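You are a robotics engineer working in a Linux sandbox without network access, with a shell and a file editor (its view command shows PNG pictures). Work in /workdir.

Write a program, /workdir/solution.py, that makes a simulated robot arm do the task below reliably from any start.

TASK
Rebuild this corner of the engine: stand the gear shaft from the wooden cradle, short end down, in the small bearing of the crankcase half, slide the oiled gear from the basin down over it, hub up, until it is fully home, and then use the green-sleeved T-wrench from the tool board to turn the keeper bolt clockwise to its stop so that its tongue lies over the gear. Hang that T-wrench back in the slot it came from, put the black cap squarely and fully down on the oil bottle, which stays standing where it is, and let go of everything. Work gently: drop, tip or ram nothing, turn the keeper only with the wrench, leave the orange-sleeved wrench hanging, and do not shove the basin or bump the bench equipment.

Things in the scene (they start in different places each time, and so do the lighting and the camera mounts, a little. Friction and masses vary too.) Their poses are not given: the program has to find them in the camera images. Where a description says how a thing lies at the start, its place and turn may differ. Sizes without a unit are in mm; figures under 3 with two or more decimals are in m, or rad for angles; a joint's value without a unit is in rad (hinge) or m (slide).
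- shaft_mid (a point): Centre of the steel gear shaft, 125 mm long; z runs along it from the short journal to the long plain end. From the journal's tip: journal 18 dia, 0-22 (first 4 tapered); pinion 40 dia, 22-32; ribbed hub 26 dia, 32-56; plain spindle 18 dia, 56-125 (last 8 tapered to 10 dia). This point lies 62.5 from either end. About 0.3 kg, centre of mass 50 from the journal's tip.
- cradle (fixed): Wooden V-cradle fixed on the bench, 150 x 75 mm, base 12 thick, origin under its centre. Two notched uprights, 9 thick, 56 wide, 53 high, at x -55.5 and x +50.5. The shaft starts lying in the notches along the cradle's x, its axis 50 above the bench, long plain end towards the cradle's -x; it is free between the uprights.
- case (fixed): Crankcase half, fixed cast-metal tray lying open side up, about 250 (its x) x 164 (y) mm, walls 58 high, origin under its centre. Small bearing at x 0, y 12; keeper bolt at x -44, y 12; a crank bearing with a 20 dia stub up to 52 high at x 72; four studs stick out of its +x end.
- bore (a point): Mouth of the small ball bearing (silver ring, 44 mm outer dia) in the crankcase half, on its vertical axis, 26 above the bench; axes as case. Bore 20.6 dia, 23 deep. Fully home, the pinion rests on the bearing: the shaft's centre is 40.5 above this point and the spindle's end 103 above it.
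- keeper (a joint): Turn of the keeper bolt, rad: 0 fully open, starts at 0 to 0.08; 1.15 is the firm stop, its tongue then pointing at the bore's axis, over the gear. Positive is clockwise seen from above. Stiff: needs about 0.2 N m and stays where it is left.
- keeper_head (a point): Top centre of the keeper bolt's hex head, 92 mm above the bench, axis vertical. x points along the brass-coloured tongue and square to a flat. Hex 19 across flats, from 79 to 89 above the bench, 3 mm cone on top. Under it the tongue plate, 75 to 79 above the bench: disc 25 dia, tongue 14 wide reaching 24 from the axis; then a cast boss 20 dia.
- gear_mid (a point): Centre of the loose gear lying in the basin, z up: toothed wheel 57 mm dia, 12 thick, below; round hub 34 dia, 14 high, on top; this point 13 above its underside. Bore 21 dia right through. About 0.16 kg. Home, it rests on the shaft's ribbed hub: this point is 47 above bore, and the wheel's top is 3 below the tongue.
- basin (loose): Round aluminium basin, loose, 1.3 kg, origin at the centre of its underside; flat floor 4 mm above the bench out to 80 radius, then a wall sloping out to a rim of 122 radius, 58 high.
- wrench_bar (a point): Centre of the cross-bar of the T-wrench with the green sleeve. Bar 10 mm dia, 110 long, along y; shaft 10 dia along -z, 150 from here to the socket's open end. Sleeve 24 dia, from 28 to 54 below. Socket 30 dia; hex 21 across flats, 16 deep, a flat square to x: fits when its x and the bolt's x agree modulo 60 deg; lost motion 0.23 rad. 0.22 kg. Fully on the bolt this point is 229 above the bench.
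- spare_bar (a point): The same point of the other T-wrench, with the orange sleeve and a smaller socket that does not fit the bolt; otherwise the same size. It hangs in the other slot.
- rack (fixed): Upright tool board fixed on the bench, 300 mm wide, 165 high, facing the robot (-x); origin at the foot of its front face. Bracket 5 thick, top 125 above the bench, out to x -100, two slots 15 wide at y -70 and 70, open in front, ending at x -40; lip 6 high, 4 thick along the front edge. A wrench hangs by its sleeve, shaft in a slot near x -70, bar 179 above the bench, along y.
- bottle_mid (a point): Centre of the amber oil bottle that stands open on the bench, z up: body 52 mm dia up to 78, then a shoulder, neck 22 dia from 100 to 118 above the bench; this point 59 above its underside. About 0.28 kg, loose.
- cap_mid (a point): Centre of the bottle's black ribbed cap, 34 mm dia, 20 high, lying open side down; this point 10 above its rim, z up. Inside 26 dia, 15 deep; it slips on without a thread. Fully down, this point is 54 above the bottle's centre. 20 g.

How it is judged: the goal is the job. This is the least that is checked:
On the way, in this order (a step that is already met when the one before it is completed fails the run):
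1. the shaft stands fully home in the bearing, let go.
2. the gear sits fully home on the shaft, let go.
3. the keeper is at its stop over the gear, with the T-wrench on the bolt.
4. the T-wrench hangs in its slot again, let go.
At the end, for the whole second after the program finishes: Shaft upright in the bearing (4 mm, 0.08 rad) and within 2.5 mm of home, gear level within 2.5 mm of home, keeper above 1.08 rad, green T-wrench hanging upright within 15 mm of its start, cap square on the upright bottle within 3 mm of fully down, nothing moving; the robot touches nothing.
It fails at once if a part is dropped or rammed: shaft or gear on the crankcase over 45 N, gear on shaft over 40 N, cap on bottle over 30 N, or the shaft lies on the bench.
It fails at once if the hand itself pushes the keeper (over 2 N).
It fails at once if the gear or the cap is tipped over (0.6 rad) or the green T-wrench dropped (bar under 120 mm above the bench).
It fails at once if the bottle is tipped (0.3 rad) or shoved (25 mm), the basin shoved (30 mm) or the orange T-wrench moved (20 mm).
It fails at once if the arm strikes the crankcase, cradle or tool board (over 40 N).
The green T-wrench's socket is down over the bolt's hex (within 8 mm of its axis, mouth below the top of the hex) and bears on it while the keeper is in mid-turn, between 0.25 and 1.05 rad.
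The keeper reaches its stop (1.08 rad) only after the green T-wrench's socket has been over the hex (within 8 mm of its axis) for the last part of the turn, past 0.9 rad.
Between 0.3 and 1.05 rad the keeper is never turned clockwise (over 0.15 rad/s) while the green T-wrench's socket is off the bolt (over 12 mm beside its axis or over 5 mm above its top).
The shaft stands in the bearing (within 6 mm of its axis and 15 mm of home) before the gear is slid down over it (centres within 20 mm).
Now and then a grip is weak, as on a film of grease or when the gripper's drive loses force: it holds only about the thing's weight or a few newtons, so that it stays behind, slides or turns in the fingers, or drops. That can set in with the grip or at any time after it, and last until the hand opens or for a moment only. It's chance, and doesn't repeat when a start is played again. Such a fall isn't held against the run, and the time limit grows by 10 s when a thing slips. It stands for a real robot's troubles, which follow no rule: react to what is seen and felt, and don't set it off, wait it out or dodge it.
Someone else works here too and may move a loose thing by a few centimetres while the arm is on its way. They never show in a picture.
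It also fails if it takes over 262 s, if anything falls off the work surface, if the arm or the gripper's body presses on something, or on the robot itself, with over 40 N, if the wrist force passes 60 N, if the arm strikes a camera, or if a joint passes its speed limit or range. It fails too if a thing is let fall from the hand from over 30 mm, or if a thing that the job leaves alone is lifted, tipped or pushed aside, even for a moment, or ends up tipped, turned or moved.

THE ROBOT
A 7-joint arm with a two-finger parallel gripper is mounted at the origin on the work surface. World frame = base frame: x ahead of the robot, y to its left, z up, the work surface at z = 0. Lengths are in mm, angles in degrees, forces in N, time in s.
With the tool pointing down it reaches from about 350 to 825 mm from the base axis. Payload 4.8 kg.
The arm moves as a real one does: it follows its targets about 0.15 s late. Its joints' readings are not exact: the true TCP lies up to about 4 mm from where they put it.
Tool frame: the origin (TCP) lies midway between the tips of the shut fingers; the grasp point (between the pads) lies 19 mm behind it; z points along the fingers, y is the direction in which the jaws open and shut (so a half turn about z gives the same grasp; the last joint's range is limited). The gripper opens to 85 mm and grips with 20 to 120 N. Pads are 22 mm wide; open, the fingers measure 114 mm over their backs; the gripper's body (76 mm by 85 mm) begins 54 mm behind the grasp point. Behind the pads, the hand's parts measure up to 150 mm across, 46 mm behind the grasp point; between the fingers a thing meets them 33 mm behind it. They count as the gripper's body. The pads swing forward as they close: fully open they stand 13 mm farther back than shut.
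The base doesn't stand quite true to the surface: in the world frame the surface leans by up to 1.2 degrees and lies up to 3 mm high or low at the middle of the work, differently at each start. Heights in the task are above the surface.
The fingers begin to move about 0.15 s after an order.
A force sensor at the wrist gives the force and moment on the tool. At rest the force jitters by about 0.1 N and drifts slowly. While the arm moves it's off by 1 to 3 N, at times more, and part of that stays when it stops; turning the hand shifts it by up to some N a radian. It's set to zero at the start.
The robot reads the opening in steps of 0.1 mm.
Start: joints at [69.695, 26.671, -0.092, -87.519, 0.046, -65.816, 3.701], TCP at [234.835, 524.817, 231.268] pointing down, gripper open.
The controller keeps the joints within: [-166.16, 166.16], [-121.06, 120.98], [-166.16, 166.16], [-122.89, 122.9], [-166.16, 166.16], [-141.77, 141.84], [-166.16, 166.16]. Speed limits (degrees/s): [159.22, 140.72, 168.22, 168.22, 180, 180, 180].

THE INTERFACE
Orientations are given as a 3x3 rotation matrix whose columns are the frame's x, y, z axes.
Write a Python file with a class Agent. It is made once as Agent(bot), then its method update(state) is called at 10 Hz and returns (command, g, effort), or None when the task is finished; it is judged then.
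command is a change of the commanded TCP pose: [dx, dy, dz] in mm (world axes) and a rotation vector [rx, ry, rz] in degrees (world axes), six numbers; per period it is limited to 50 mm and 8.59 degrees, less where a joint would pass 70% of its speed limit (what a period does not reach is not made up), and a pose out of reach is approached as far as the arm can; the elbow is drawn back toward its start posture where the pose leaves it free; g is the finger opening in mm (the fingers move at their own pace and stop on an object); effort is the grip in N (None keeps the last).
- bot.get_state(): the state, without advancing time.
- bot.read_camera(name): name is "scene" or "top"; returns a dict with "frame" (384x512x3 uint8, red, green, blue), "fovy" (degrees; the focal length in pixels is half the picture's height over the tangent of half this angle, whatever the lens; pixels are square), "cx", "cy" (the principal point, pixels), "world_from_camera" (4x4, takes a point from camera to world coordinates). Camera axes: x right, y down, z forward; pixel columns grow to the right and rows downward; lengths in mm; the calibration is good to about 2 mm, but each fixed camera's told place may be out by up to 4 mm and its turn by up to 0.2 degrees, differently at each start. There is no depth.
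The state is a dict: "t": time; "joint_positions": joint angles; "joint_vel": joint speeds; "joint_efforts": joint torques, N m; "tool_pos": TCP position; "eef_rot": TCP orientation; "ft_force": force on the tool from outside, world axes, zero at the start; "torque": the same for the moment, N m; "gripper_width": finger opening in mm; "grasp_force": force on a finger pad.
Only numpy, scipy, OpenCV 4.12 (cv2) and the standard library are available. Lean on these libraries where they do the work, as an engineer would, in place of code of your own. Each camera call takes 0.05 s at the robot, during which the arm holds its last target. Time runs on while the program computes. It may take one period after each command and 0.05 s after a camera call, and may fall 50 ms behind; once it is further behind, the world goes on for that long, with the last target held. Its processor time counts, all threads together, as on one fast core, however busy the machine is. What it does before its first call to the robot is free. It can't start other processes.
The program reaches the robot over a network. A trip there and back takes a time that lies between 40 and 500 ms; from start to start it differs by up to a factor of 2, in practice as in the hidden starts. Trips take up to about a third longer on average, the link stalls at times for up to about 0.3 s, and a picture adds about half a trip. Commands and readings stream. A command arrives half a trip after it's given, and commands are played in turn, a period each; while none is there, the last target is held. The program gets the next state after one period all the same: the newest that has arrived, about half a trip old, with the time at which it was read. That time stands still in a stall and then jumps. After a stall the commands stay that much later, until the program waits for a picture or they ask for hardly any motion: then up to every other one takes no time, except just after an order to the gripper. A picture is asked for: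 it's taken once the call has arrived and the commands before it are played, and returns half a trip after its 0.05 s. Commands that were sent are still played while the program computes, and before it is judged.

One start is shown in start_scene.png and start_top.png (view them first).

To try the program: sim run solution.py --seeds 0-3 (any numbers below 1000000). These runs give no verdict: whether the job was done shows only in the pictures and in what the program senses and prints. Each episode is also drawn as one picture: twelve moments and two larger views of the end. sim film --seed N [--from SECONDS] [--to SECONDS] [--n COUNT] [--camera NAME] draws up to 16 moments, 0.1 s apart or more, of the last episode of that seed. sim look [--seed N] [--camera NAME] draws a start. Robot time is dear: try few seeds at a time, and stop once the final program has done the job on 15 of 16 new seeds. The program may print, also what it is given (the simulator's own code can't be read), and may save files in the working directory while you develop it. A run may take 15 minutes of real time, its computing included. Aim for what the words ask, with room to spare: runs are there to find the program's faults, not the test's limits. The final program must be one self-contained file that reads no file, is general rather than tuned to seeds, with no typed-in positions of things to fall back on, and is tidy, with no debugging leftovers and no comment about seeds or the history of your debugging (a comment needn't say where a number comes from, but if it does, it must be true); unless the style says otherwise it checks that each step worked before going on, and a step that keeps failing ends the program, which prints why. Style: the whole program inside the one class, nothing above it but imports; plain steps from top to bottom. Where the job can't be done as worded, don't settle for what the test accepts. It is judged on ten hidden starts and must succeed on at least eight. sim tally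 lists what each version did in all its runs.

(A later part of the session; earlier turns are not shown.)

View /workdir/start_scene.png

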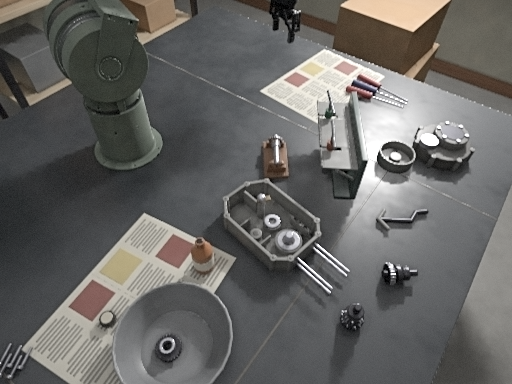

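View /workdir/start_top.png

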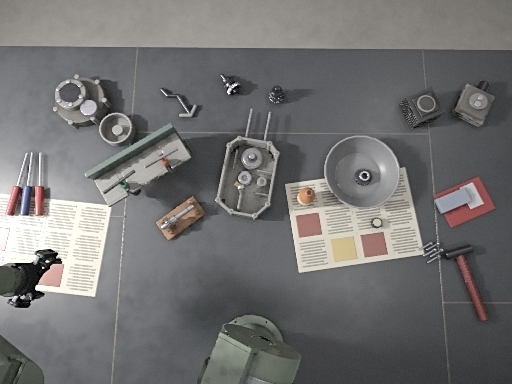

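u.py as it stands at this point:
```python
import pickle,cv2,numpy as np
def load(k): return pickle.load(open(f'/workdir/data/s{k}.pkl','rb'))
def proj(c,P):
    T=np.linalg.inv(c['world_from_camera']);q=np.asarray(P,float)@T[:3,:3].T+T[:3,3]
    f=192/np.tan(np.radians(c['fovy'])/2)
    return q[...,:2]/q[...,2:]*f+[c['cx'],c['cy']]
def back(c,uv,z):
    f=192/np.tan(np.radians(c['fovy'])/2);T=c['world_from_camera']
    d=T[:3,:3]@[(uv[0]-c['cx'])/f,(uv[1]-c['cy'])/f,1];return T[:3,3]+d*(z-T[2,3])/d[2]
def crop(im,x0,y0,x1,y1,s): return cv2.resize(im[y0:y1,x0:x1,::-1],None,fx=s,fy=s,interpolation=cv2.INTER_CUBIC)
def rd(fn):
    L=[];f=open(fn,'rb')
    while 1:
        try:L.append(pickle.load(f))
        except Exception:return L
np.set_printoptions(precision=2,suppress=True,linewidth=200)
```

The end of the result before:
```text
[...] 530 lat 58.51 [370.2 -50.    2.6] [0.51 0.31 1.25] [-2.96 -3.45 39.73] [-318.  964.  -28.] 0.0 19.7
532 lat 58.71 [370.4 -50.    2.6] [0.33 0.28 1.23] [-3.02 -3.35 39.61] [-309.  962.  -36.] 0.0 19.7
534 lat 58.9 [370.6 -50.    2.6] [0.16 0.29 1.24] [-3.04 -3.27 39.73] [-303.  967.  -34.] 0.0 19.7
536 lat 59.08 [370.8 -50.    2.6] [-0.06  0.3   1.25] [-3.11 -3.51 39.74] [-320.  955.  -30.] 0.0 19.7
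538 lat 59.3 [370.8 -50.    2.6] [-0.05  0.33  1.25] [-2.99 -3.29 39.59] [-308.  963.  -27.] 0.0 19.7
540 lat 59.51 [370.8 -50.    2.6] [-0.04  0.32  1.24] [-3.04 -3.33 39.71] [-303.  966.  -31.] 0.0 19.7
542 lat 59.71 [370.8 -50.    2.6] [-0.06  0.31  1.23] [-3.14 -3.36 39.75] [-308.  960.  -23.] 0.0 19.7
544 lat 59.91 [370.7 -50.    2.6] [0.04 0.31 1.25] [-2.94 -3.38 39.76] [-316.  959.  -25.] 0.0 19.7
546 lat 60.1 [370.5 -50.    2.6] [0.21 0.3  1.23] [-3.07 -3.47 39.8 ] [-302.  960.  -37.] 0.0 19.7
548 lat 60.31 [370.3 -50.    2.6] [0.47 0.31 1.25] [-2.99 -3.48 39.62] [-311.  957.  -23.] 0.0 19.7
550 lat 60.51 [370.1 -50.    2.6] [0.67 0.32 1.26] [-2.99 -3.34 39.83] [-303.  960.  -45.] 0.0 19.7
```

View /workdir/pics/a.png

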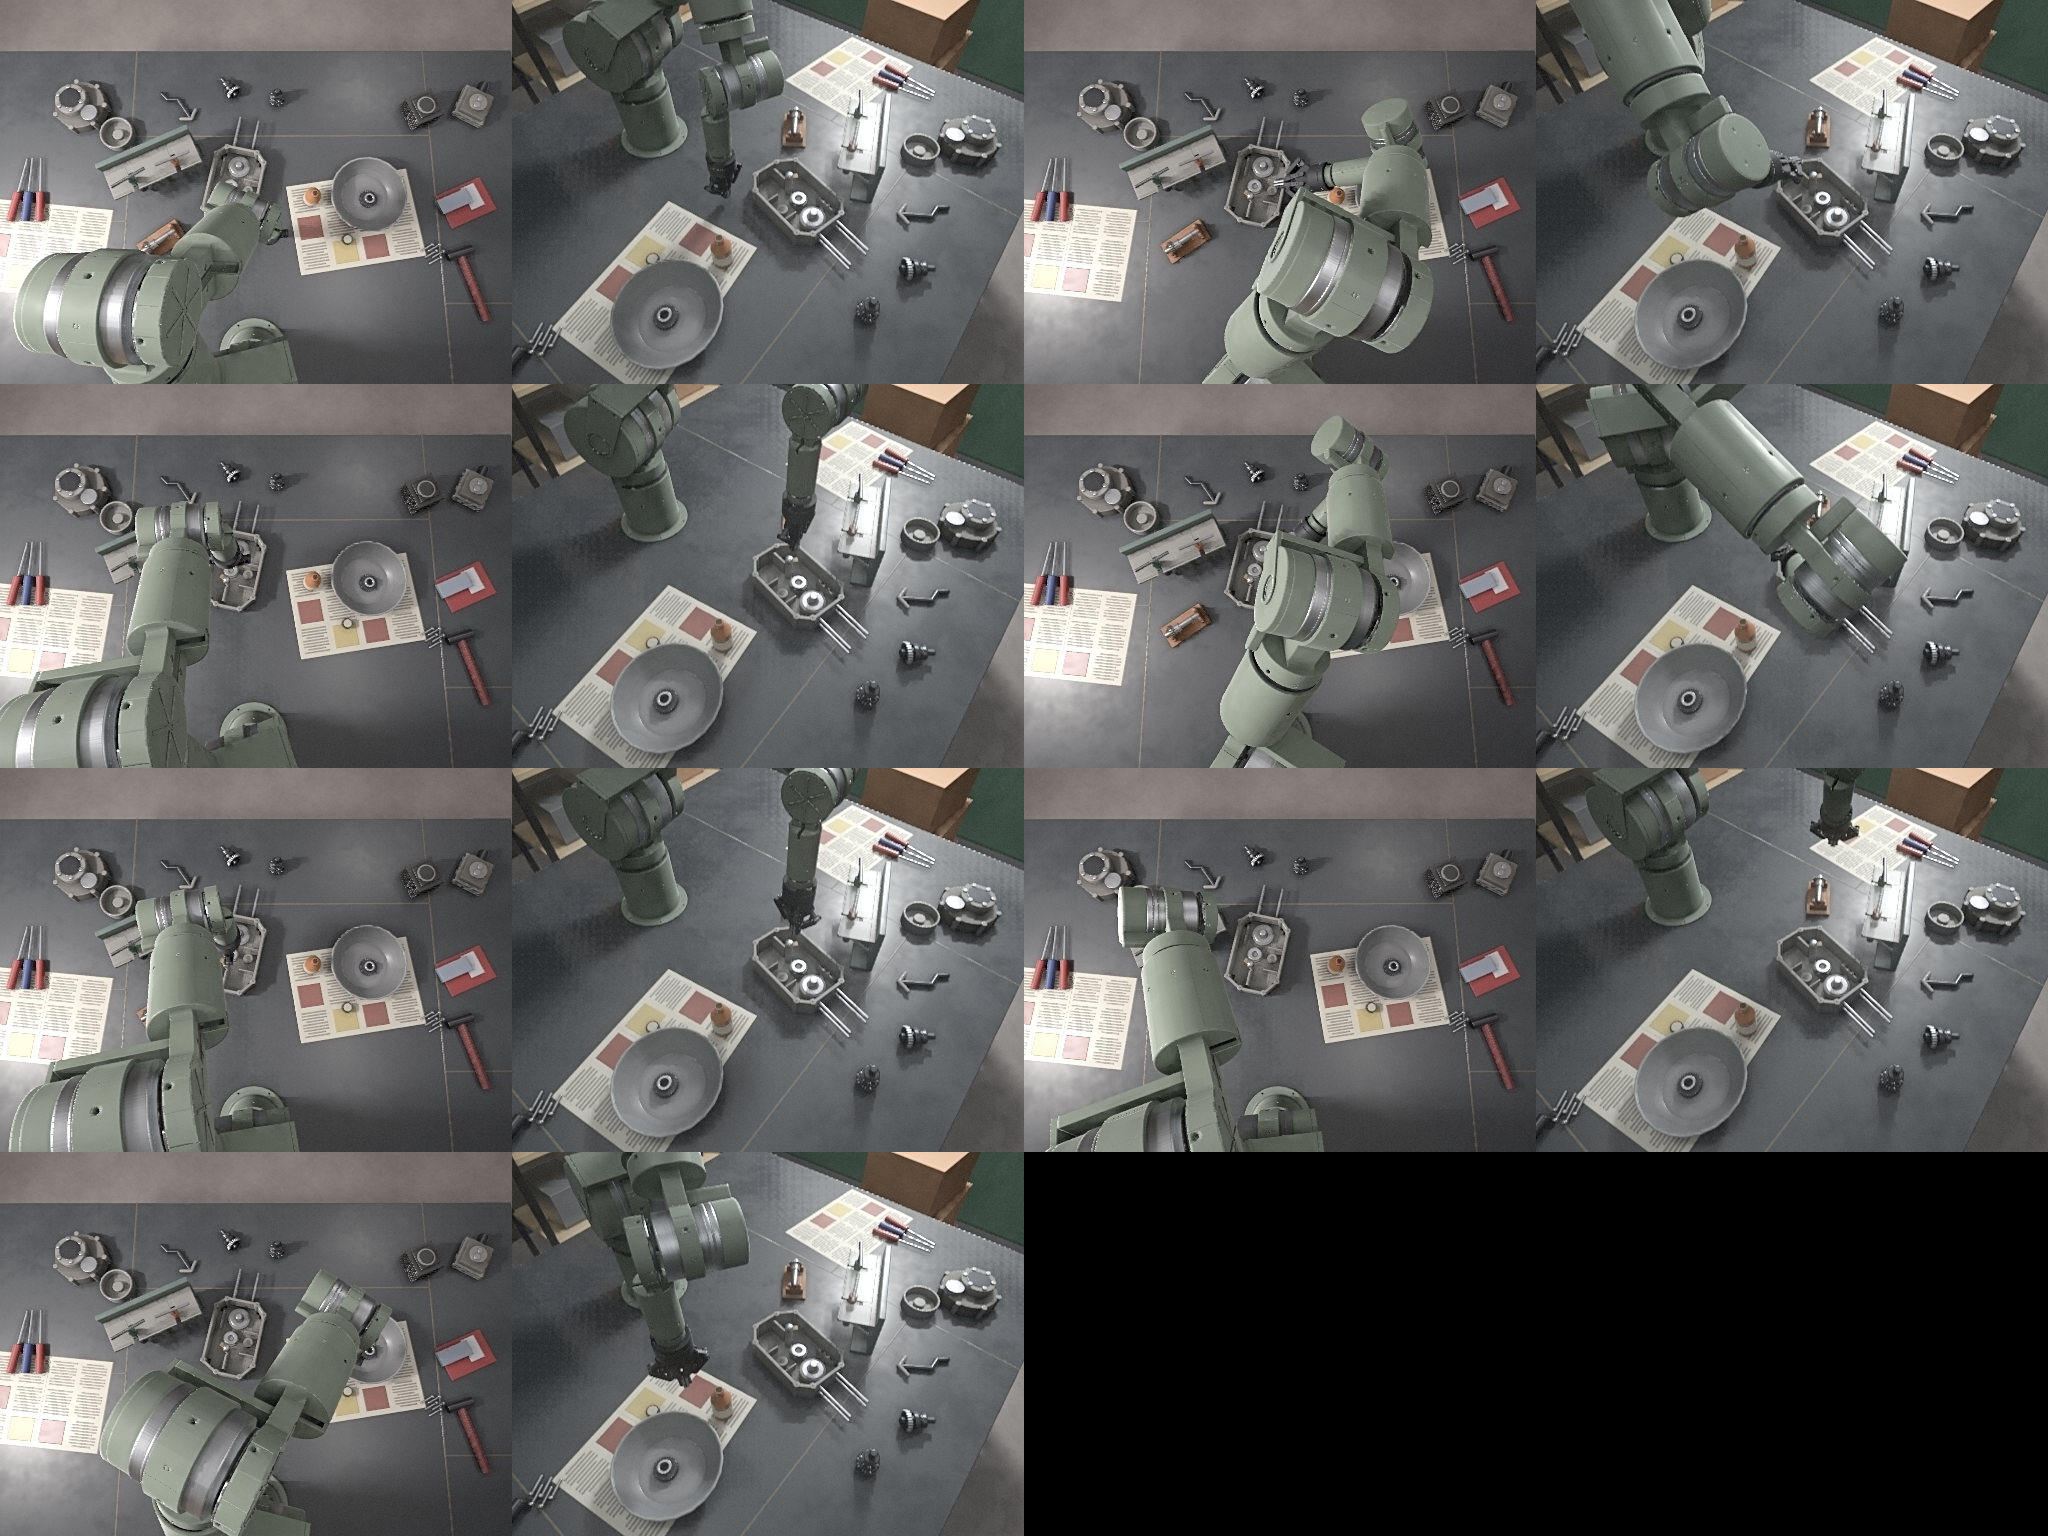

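```bash
cd /workdir; cat > kin.py <<'E'
from u import *
from scipy.spatial.transform import Rotation as Ro
from scipy.optimize import least_squares
L=rd('data/e1.log')
S=L[::4]
Q=np.radians([l['joint_positions'] for l in S]);P=np.array([l['tool_pos'] for l in S]);RR=Ro.from_matrix([l['eef_rot'] for l in S])
import itertools
def fk(Q,ax,off):
    R=Ro.identity(len(Q));p=np.zeros((len(Q),3))
    for i in range(7):
        p=p+R.apply(off[i]);R=R*Ro.from_rotvec(Q[:,i:i+1]*ax[i])
    return p+R.apply(off[7]),R
best=[]
for sg in itertools.product((1,-1),repeat=7):
    ax=np.array([[0,0,1],[0,1,0]]*3+[[0,0,1]])*np.array(sg)[:,None]
    _,R=fk(Q,ax,np.zeros((8,3)));D=R.inv()*RR;best.append(((D*D.mean().inv()).magnitude().mean(),sg,D.mean().as_matrix()))
best.sort(key=lambda b:b[0]);print(best[:3])
ax=np.array([[0,0,1],[0,1,0]]*3+[[0,0,1]])*np.array(best[0][1])[:,None]
def mk(x):
    o=np.zeros((8,3));o[1]=[x[0],0,x[1]];o[2]=[x[2],x[3],0];o[3]=[x[4],0,x[5]];o[4]=[x[6],x[7],0];o[5]=[x[8],0,x[9]];o[6]=[x[10],x[11],0];o[7]=[0,0,x[12]];return o
r=least_squares(lambda x:(fk(Q,ax,mk(x))[0]-P).ravel(),np.zeros(13));print(mk(r.x),r.fun.std())
for l in L[360:436:2]: print(l['p'][2],l['tool_pos'],(l['joint_positions']-L[360]['joint_positions'])*100)
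print(np.array([l['joint_positions'] for l in L[::20]]))
E
python3 kin.py
```

```text
[(np.float64(2.1531421360275226e-16), (1, 1, 1, -1, 1, -1, 1), array([[-1., -0., -0.],
       [ 0., -1.,  0.],
       [-0., -0.,  1.]])), (np.float64(0.4039382497755278), (1, -1, 1, 1, 1, 1, 1), array([[-0.98, -0.  , -0.21],
       [-0.  , -1.  ,  0.03],
       [-0.21,  0.03,  0.98]])), (np.float64(0.40669238556139176), (1, 1, -1, -1, 1, -1, 1), array([[-0.96,  0.29, -0.05],
       [-0.28, -0.95, -0.17],
       [-0.1 , -0.15,  0.98]]))]
[[  0.     0.     0.  ]
 [ -0.     0.   347.08]
 [  0.   109.6    0.  ]
 [ -0.     0.   463.42]
 [ -0.   -83.28   0.  ]
 [  0.     0.   401.18]
 [  0.   -63.8    0.  ]
 [  0.     0.   365.59]] 7.84659196470156e-12
8.84 [370.39 -49.48   9.69] [0. 0. 0. 0. 0. 0. 0.]
8.68 [370.37 -49.5    9.7 ] [ 0.1  -0.1  -0.48 -0.24  0.7   0.22 -0.39]
8.52 [370.43 -49.5    9.68] [-0.1  -0.01 -0.34 -0.26  1.98  1.35 -1.68]
8.36 [370.53 -49.83   9.66] [-5.4   0.23 -0.16 -0.    3.91  3.39 -3.56]
8.2 [370.62 -49.86   9.65] [-5.95  0.17 -0.26 -0.14  5.94  5.27 -5.56]
8.04 [370.86 -49.39   9.52] [-5.93  0.15  5.01 -0.01  8.04  7.53 -7.63]
7.879999999999999 [369.95 -49.38   9.32] [-6.04  0.21  5.01 -8.12 10.    9.86 -9.74]
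7.719999999999999 [370.06 -49.34   9.31] [ -6.08   0.11   5.3   -8.16  12.06  11.69 -11.68]
7.559999999999999 [370.2  -49.32   9.3 ] [ -5.72   0.12   5.24  -8.13  14.1   13.85 -13.43]
7.399999999999999 [369.94 -49.4    8.9 ] [ -6.04   6.49   5.39  -8.09  15.94  15.67 -15.65]
7.239999999999998 [369.36 -49.64   8.13] [ -7.49  18.77   5.3   -8.05  17.94  17.92 -17.47]
7.079999999999998 [369.29 -49.96   7.97] [-11.91  21.26   5.14  -8.14  19.92  20.03 -19.41]
6.919999999999998 [369.46 -49.56   7.87] [-11.87  21.14   9.55  -8.07  21.59  21.53 -20.97]
6.759999999999998 [369.62 -49.46   7.83] [-11.98  21.25  10.79  -8.08  23.77  24.03 -23.19]
6.599999999999998 [369.36 -49.54   7.39] [-12.07  28.1   10.74  -8.05  26.03  26.26 -25.38]
6.439999999999998 [369.36 -49.58   7.2 ] [-12.06  31.2   10.72  -7.71  27.84  28.5  -27.43]
6.279999999999998 [369.41 -49.56   7.17] [-11.79  31.39  10.72  -8.21  29.79  30.54 -29.57]
6.119999999999997 [369.56 -49.57   7.18] [-12.2   31.14  10.79  -7.98  31.78  32.46 -31.22]
5.959999999999997 [369.5  -49.88   7.05] [-18.13  32.6   11.69  -8.41  33.71  34.38 -33.19]
5.799999999999997 [369.29 -49.55   6.47] [-18.28  40.16  16.42  -8.19  35.81  36.48 -35.23]
5.639999999999997 [369.43 -49.56   6.45] [-18.42  40.44  16.46  -7.8   37.53  38.38 -36.85]
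5.479999999999997 [370.83 -49.6    6.66] [-18.52  40.69  16.4    2.08  39.48  40.67 -38.95]
5.319999999999997 [370.96 -49.58   6.65] [-18.33  40.75  16.46   2.23  41.35  42.6  -40.9 ]
5.159999999999997 [370.74 -49.62   6.28] [-18.55  46.39  16.7    2.17  43.64  44.47 -43.05]
4.9999999999999964 [370.61 -49.67   6.03] [-18.33  50.26  16.45   1.89  45.58  46.71 -44.9 ]
4.839999999999996 [370.75 -49.51   5.94] [-20.37  50.35  19.7    1.84  47.51  48.62 -46.6 ]
4.679999999999996 [370.89 -49.58   5.89] [-24.37  50.24  21.9    1.86  49.41  50.83 -48.65]
4.519999999999996 [370.94 -49.58   5.79] [-24.18  51.81  21.84   2.02  51.33  52.84 -50.87]
4.359999999999996 [370.65 -49.65   5.35] [-24.06  58.64  21.81   2.03  53.34  54.69 -52.47]
4.199999999999996 [370.76 -49.68   5.29] [-24.17  59.71  21.71   2.32  55.24  56.97 -54.47]
4.039999999999996 [370.87 -49.63   5.27] [-23.94  59.71  22.11   2.15  57.27  59.08 -56.35]
3.8799999999999955 [370.96 -49.63   5.25] [-24.3   59.67  22.35   1.85  59.21  61.25 -58.4 ]
3.7199999999999953 [370.78 -49.53   4.77] [-28.89  65.26  27.53   1.79  60.82  63.06 -60.27]
3.559999999999995 [370.66 -49.66   4.52] [-30.46  69.17  27.53   1.94  62.99  64.82 -62.11]
3.399999999999995 [370.81 -49.67   4.53] [-30.21  69.07  27.38   2.11  64.52  66.95 -63.88]
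3.239999999999995 [370.94 -49.65   4.5 ] [-30.2   69.3   27.52   2.17  66.69  69.08 -65.89]
3.0799999999999947 [371.01 -49.68   4.43] [-30.31  70.39  27.46   2.15  68.8   71.4  -68.04]
2.9999999999999947 [370.71 -49.74   3.97] [-30.35  77.69  27.56   2.24  70.98  73.31 -69.77]
[[  69.69   26.71   -0.08  -87.56    0.05  -65.82    3.7 ]
 [  57.02   11.11  -15.07 -101.88    3.09  -67.29    3.56]
 [  46.42    7.84  -15.76 -104.72    2.29  -67.8     2.36]
 [  19.2    21.62  -24.96 -118.04   13.35  -42.59  -14.04]
 [  18.5    27.25  -25.06 -119.53   19.02  -37.15  -19.18]
 [  24.8    15.85  -27.54 -109.46    8.65  -56.75   -6.7 ]
 [  19.04   28.26  -11.31  -96.88    6.45  -55.47    3.44]
 [   7.19   23.61    4.53 -101.84   -2.13  -54.55  -67.8 ]
 [   9.21   24.36   -1.17 -101.04    0.69  -54.63  -73.32]
 [  -2.85   28.24  -18.38  -98.92   10.55  -54.4   -22.76]
 [ -14.22   28.4   -14.43  -97.4     8.33  -55.16   -1.85]
 [ -38.54   18.71    5.9  -107.37   32.39  -56.87  -73.13]
 [ -44.85   34.7    22.8   -95.05   37.01  -80.74 -128.21]
 [ -35.61   46.69   30.02  -73.94   18.94 -101.83 -131.59]
 [ -19.88   31.88   22.34  -88.7    23.61  -88.42 -129.66]
 [   7.26   17.12   12.2   -99.62   27.36  -71.61 -110.08]
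 [  16.41    3.8    -7.82 -112.55   15.68  -60.53  -42.  ]
 [  13.73    9.    -14.88 -115.62    2.37  -55.48   -2.47]
 [  11.1    35.46  -16.64 -122.29   23.06  -25.09  -23.68]
 [  11.02   35.65  -16.58 -122.37   23.24  -24.91  -23.85]
 [  10.91   35.86  -16.47 -122.37   23.44  -24.71  -24.05]
 [  10.86   36.05  -16.42 -122.27   23.64  -24.5   -24.24]
 [  10.79   36.24  -16.36 -122.27   23.8   -24.35  -24.41]
 [  10.79   36.24  -16.36 -122.27   23.8   -24.35  -24.41]
 [  10.79   36.24  -16.36 -122.27   23.8   -24.35  -24.42]
 [  10.79   36.24  -16.37 -122.27   23.8   -24.35  -24.45]
 [  10.79   36.24  -16.36 -122.27   23.8   -24.35  -24.48]
 [  10.79   36.25  -16.37 -122.27   23.85  -24.33  -24.48]]
```

```bash
cd /workdir; cat >> u.py <<'E'
def ortho(c,z,cx,cy,yaw,hw,hh,res,im=None):
    u,v=np.meshgrid(np.arange(-hw,hw+1e-6,res),np.arange(hh,-hh-1e-6,-res));co,si=np.cos(yaw),np.sin(yaw)
    uv=proj(c,np.stack([cx+co*u-si*v,cy+si*u+co*v,u*0+z],-1)).astype(np.float32)
    return cv2.remap(c['frame'] if im is None else im,uv[...,0],uv[...,1],cv2.INTER_CUBIC)
def grid(im,hw,hh,res,step=20):
    im=np.ascontiguousarray(im[...,::-1]).clip(0,255).astype(np.uint8)
    for x in range(-(hw//step)*step,hw+1,step):
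        for y in range(-(hh//step)*step,hh+1,step):
            cv2.circle(im,(int((x+hw)/res),int((hh-y)/res)),3 if x==0 or y==0 else 1,(0,0,255),-1)
    return im
E
cat > avg.py <<'E'
from u import *
from scipy.optimize import minimize
# rough: two seeds by hand, then register all to the first
def reg(z,p0,hw,hh,yaws,mask=None):
    c=load(0)['top'][0];t=ortho(c,z,*p0,hw,hh,2.).astype(np.float32)
    hp=lambda a:a-cv2.GaussianBlur(a,(0,0),4)
    out=[]
    for k in range(16):
        c=load(k)['top'][0];best=(-1,)
        for yw in np.radians(yaws):
            o=ortho(c,z,p0[0],p0[1],yw,hw+200,hh+200,2.).astype(np.float32)
            r=cv2.matchTemplate(hp(o),hp(t),cv2.TM_CCOEFF_NORMED);_,m,_,(i,j)=cv2.minMaxLoc(r)
            if m>best[0]:
                u,v=(i-100)*2,(100-j)*2;best=(m,p0[0]+np.cos(yw)*u-np.sin(yw)*v,p0[1]+np.sin(yw)*u+np.cos(yw)*v,yw)
        def f(x):
            o=ortho(c,z,x[0],x[1],x[2]/100,hw,hh,2.).astype(np.float32);return -cv2.matchTemplate(hp(o),hp(t),cv2.TM_CCOEFF_NORMED)[0,0]
        x=minimize(f,[best[1],best[2],best[3]*100],method='Powell').x;out.append([x[0],x[1],x[2]/100])
    return np.array(out)
c=load(0)['top'][0]
px=lambda x,y:(85+(x+.5)/5.5-.5,110+(y+.5)/5.5-.5)
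b=back(c,px(802,416),26);k=back(c,px(850,298),52);print(b,k)
a1,a2=back(c,px(722,236),58),back(c,px(648,538),58);yaw=np.arctan2(*(a1-a2)[1::-1]);print(np.degrees(yaw))
pc=[b[0]+12*np.sin(yaw),b[1]-12*np.cos(yaw),yaw]
a1,a2=back(c,px(62,322),165),back(c,px(560,105),165);yaw=np.arctan2(*(a1-a2)[1::-1])-np.pi/2;m=(a1+a2)/2
pr=[m[0]-40*np.cos(yaw),m[1]-40*np.sin(yaw),yaw]
a1,a2=back(c,px(280,745),12),back(c,px(495,598),12);a3=back(c,px(567,703),12);m=(a1+a3)/2;pk=[m[0],m[1],np.arctan2(*(a1-a2)[1::-1])]
R={}
for n,z,p,hw,hh,ys in(('case',58,pc,130,86,range(-25,25,2)),('rack',140,pr,70,155,range(-5,50,2)),('cradle',12,pk,80,42,range(80,150,2))):
    R[n]=reg(z,p,hw,hh,ys);print(n,np.c_[R[n][:,:2],np.degrees(R[n][:,2])].round(0).tolist())
pickle.dump(R,open('data/rough.pkl','wb'))
D=[load(k) for k in range(16)]
av=lambda n,z,hw,hh,res:grid(np.mean([ortho(D[k]['top'][0],z,*R[n][k],hw,hh,res).astype(float) for k in range(16)],0)*1.2,hw,hh,res)
cv2.imwrite('pics/a.png',av('case',58,140,100,.2))
cv2.imwrite('pics/b.png',np.hstack([av('rack',165,100,170,.3),av('rack',125,100,170,.3),av('cradle',12,100,170,.3)]))
E
python3 avg.py
```

View /workdir/pics/a.png

View /workdir/pics/b.png

```text
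[541.01  78.75  26.  ] [608.42  47.92  52.  ]
-12.385928400637033
case [[538.0, 67.0, -12.0], [474.0, -14.0, 11.0], [506.0, -95.0, 3.0], [522.0, -32.0, -10.0], [506.0, -55.0, -10.0], [473.0, -5.0, -5.0], [474.0, 1.0, -6.0], [550.0, 21.0, 8.0], [487.0, 3.0, -3.0], [569.0, 12.0, 7.0], [560.0, -1.0, -9.0], [500.0, -84.0, -11.0], [529.0, 96.0, -8.0], [539.0, -73.0, -6.0], [481.0, -100.0, 10.0], [532.0, 51.0, -11.0]]
rack [[593.0, 321.0, 24.0], [566.0, 313.0, 31.0], [576.0, 381.0, 21.0], [648.0, 293.0, 13.0], [651.0, 149.0, 9.0], [617.0, 313.0, 19.0], [599.0, 278.0, 7.0], [561.0, 332.0, 25.0], [627.0, 201.0, 14.0], [604.0, 337.0, 40.0], [627.0, 226.0, 30.0], [628.0, 195.0, 21.0], [548.0, 387.0, 38.0], [641.0, 284.0, 20.0], [626.0, 312.0, 20.0], [588.0, 316.0, 34.0]]
cradle [[356.0, 307.0, 125.0], [449.0, 191.0, 105.0], [334.0, 359.0, 140.0], [481.0, 179.0, 124.0], [439.0, 362.0, 128.0], [508.0, 243.0, 107.0], [460.0, 254.0, 135.0], [409.0, 220.0, 105.0], [454.0, 363.0, 124.0], [477.0, 243.0, 95.0], [380.0, 322.0, 117.0], [438.0, 302.0, 130.0], [474.0, 296.0, 133.0], [521.0, 298.0, 138.0], [478.0, 341.0, 130.0], [480.0, 272.0, 122.0]]
```

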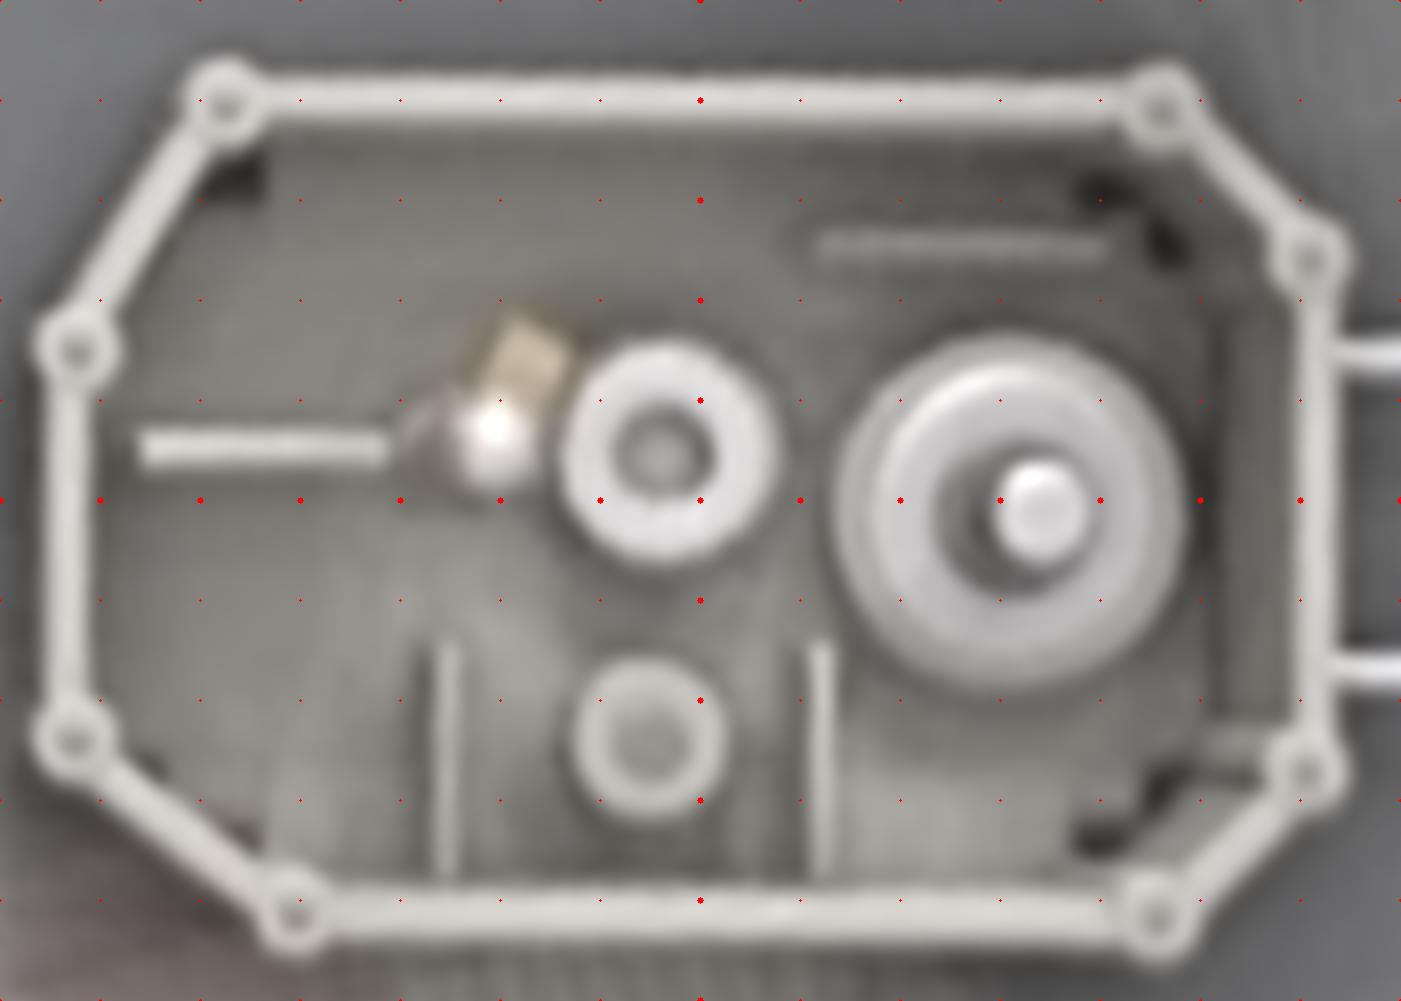

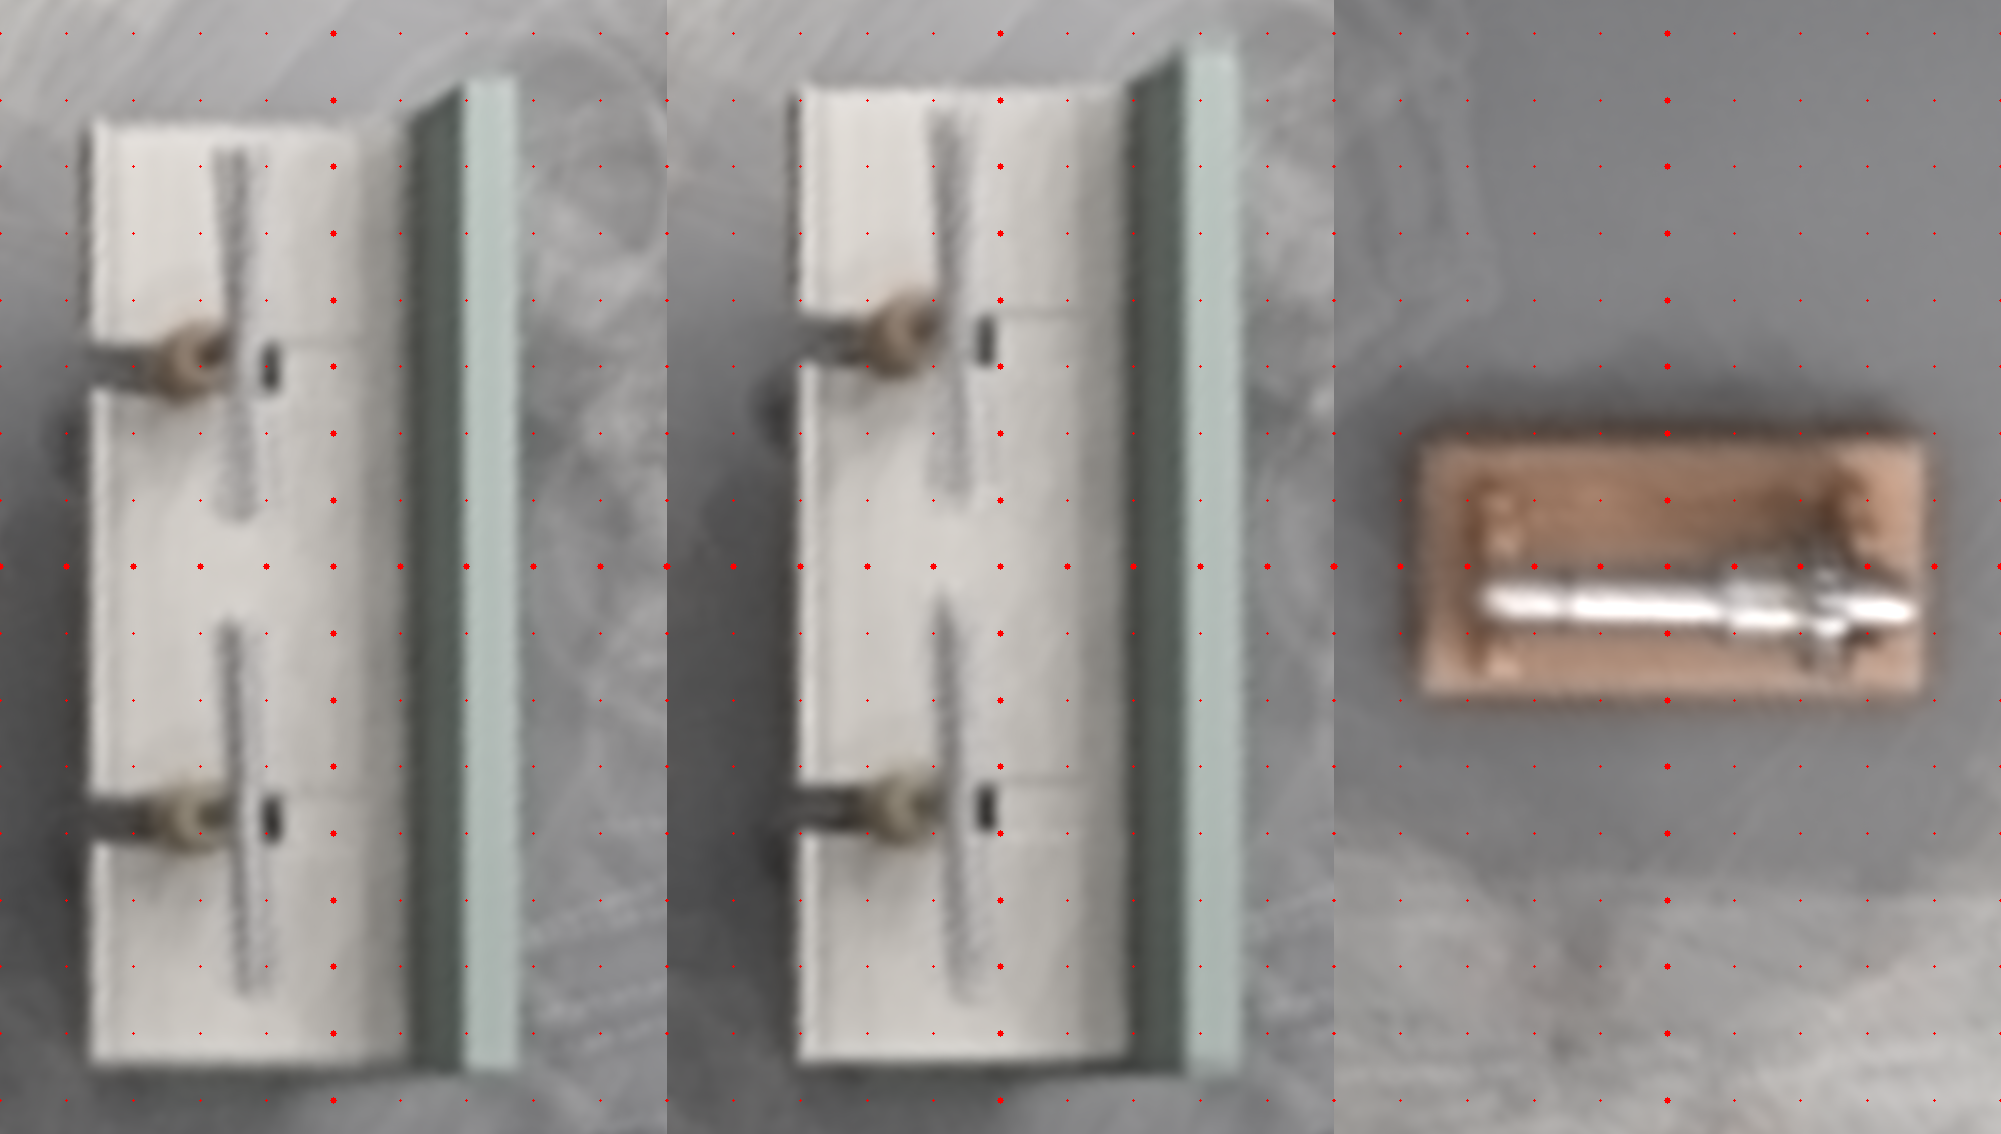

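```bash
cd /workdir; cat > plan.py <<'E'
from u import *
from scipy.spatial.transform import Rotation as Ro
R=pickle.load(open('data/rough.pkl','rb'))
AX=np.array([[0,0,1],[0,1,0],[0,0,1],[0,-1,0],[0,0,1],[0,-1,0],[0,0,1.]])
OFF=np.array([[0,0,347.08],[0,109.6,0],[0,0,463.42],[0,-83.28,0],[0,0,401.18],[0,-63.8,0],[0,0,365.59]])
Q0=np.radians([69.695,26.671,-0.092,-87.519,0.046,-65.816,3.701])
def fk(q):
    M=np.eye(3);p=np.zeros(3);A=[];O=[]
    for i in range(7):
        A.append(M@AX[i]);O.append(p);M=M@Ro.from_rotvec(AX[i]*q[i]).as_matrix();p=p+M@OFF[i]
    A=np.array(A);return p,M@np.diag([-1,-1,1]),np.vstack([np.cross(A,p-O).T/500,A.T])
def ik(q,p,Rm):
    for i in range(150):
        a,M,J=fk(q);e=np.r_[(p-a)/500,Ro.from_matrix(Rm@M.T).as_rotvec()];e*=min(1,.1/(np.linalg.norm(e)+1e-9))
        Jp=np.linalg.pinv(J);q=q+Jp@e+(np.eye(7)-Jp@J)@(Q0-q)*.1
    return q
rz=lambda a:Ro.from_euler('z',a,degrees=True).as_matrix();ry=lambda a:Ro.from_euler('y',a,degrees=True).as_matrix();rx=lambda a:Ro.from_euler('x',a,degrees=True).as_matrix()
if __name__=='__main__':
  g=lambda a,b,z0,z1:np.array([[x,y,-z] for x in np.linspace(-a,a,5) for y in np.linspace(-b,b,9) for z in np.arange(z0,z1,6)])
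  H=np.vstack([g(13,40,-19,20),g(20,68,20,70),g(38,43,54,130),g(36,36,130,280)])
  boxes=[([-100,-146,120],[0,146,131]),([0,-150,0],[15,150,165])]+[([-78,y-55,172],[-62,y+55,185]) for y in(-70,70)]+[([-86,y-15,29],[-54,y+15,179]) for y in(-70,70)]
  for k in range(16):
    c=R['cradle'][k];r=R['rack'][k];yw=np.degrees(c[2]);G=np.r_[c[:2],50]+rz(yw)@[-22,0,0];row=[]
    for roll in (0,-15,-25):
      for al in (25,35,45):
        M=rz(yw)@rx(roll)@ry(-al)@rx(180);P=(G+H@M.T-np.r_[r[:2],0])@rz(np.degrees(r[2]))-[40,0,0]
        row.append(min(np.linalg.norm(np.maximum(0,np.maximum(np.array(a)-P,P-b)),axis=1).min() for a,b in boxes))
    M=rz(yw)@rx(-15)@ry(-35)@rx(180);q=ik(Q0,G+M[:,2]*19,M)
    cs=R['case'][k];M2=rz(np.degrees(cs[2])+120)@ry(55)@rx(180);q2=ik(q,np.r_[cs[:2],95]+M2[:,2]*19,M2)
    print(k,np.round(row),np.degrees(q).round(),np.degrees(q2).round())
E
python3 plan.py
```

```text
0 [ 85.  85.  85.  97.  95.  93. 102. 101. 100.] [ -42.   45.   77. -141.  -22.  -18.  -83.] [  50.   57.  -17. -101.  -45.  -56.  -33.]
1 [47. 50. 54. 57. 58. 59. 61. 62. 64.] [ -49.   39.   63. -133.    8.  -19. -112.] [  79.   82.  -53. -127.  -24.    3.  -50.]
2 [ 83.  76.  58.  95.  90.  86. 104.  99.  93.] [ -29.   46.   71. -130.  -11.  -29. -101.] [  32.   47.  -20. -133. -105.  -41.    2.]
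3 [44. 45. 45. 56. 51. 50. 64. 60. 56.] [ -28.   42.   36. -108.   19.  -46. -141.] [  49.   56.  -26. -113.  -54.  -41.  -28.]
4 [39. 21.  1. 54. 39. 28. 64. 52. 39.] [ -27.   47.   64. -119.   -7.  -30. -102.] [  50.   57.  -29. -117.  -57.  -36.  -25.]
5 [ 0.  3.  8. 15. 15. 15. 22. 22. 20.] [ -44.   46.   67. -127.  -14.  -21.  -89.] [  57.   55.  -27. -122.  -58.  -38.  -21.]
6 [0. 0. 0. 1. 0. 0. 8. 1. 0.] [ -22.   44.   42. -107.   13.  -47. -136.] [  57.   54.  -26. -120.  -56.  -40.  -22.]
7 [64. 66. 68. 74. 75. 76. 79. 81. 81.] [  -8.   36.    9. -121.   61.  -38. -165.] [  53.   55.  -28. -120.  -80.  -33.  -14.]
8 [0. 0. 0. 7. 5. 0. 7. 1. 4.] [ -27.   47.   64. -120.   -9.  -28.  -98.] [  58.   55.  -27. -121.  -60.  -37.  -20.]
9 [59. 64. 68. 63. 65. 68. 66. 69. 72.] [ -42.   40.   61. -142.  -47.    1.  -46.] [  50.   55.  -28. -118.  -80.  -33.  -16.]
10 [43. 43. 43. 56. 56. 56. 61. 61. 61.] [ -39.   43.   73. -142.  -31.  -10.  -68.] [  48.   57.  -24. -107.  -53.  -45.  -32.]
11 [ 4.  0.  0.  6.  7.  7. 16. 12. 11.] [ -29.   44.   57. -117.    3.  -35. -118.] [  49.   58.  -31. -119.  -59.  -33.  -23.]
12 [0. 0. 0. 0. 0. 0. 6. 4. 2.] [ -21.   45.   46. -107.   10.  -43. -128.] [  54.   56.  -17. -103.  -46.  -55.  -32.]
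13 [0. 0. 0. 0. 0. 0. 0. 0. 0.] [ -15.   50.   41.  -93.    9.  -54. -132.] [  48.   59.  -33. -117.  -66.  -30.  -22.]
14 [0. 0. 0. 1. 0. 0. 7. 3. 4.] [ -21.   46.   52. -108.    4.  -38. -118.] [  68.   88.  -55. -129.  -12.   15.  -64.]
15 [ 0.  3.  3.  3.  4.  4. 11. 12. 12.] [ -33.   44.   57. -117.    3.  -33. -115.] [  51.   56.  -19. -104.  -47.  -53.  -32.]
```

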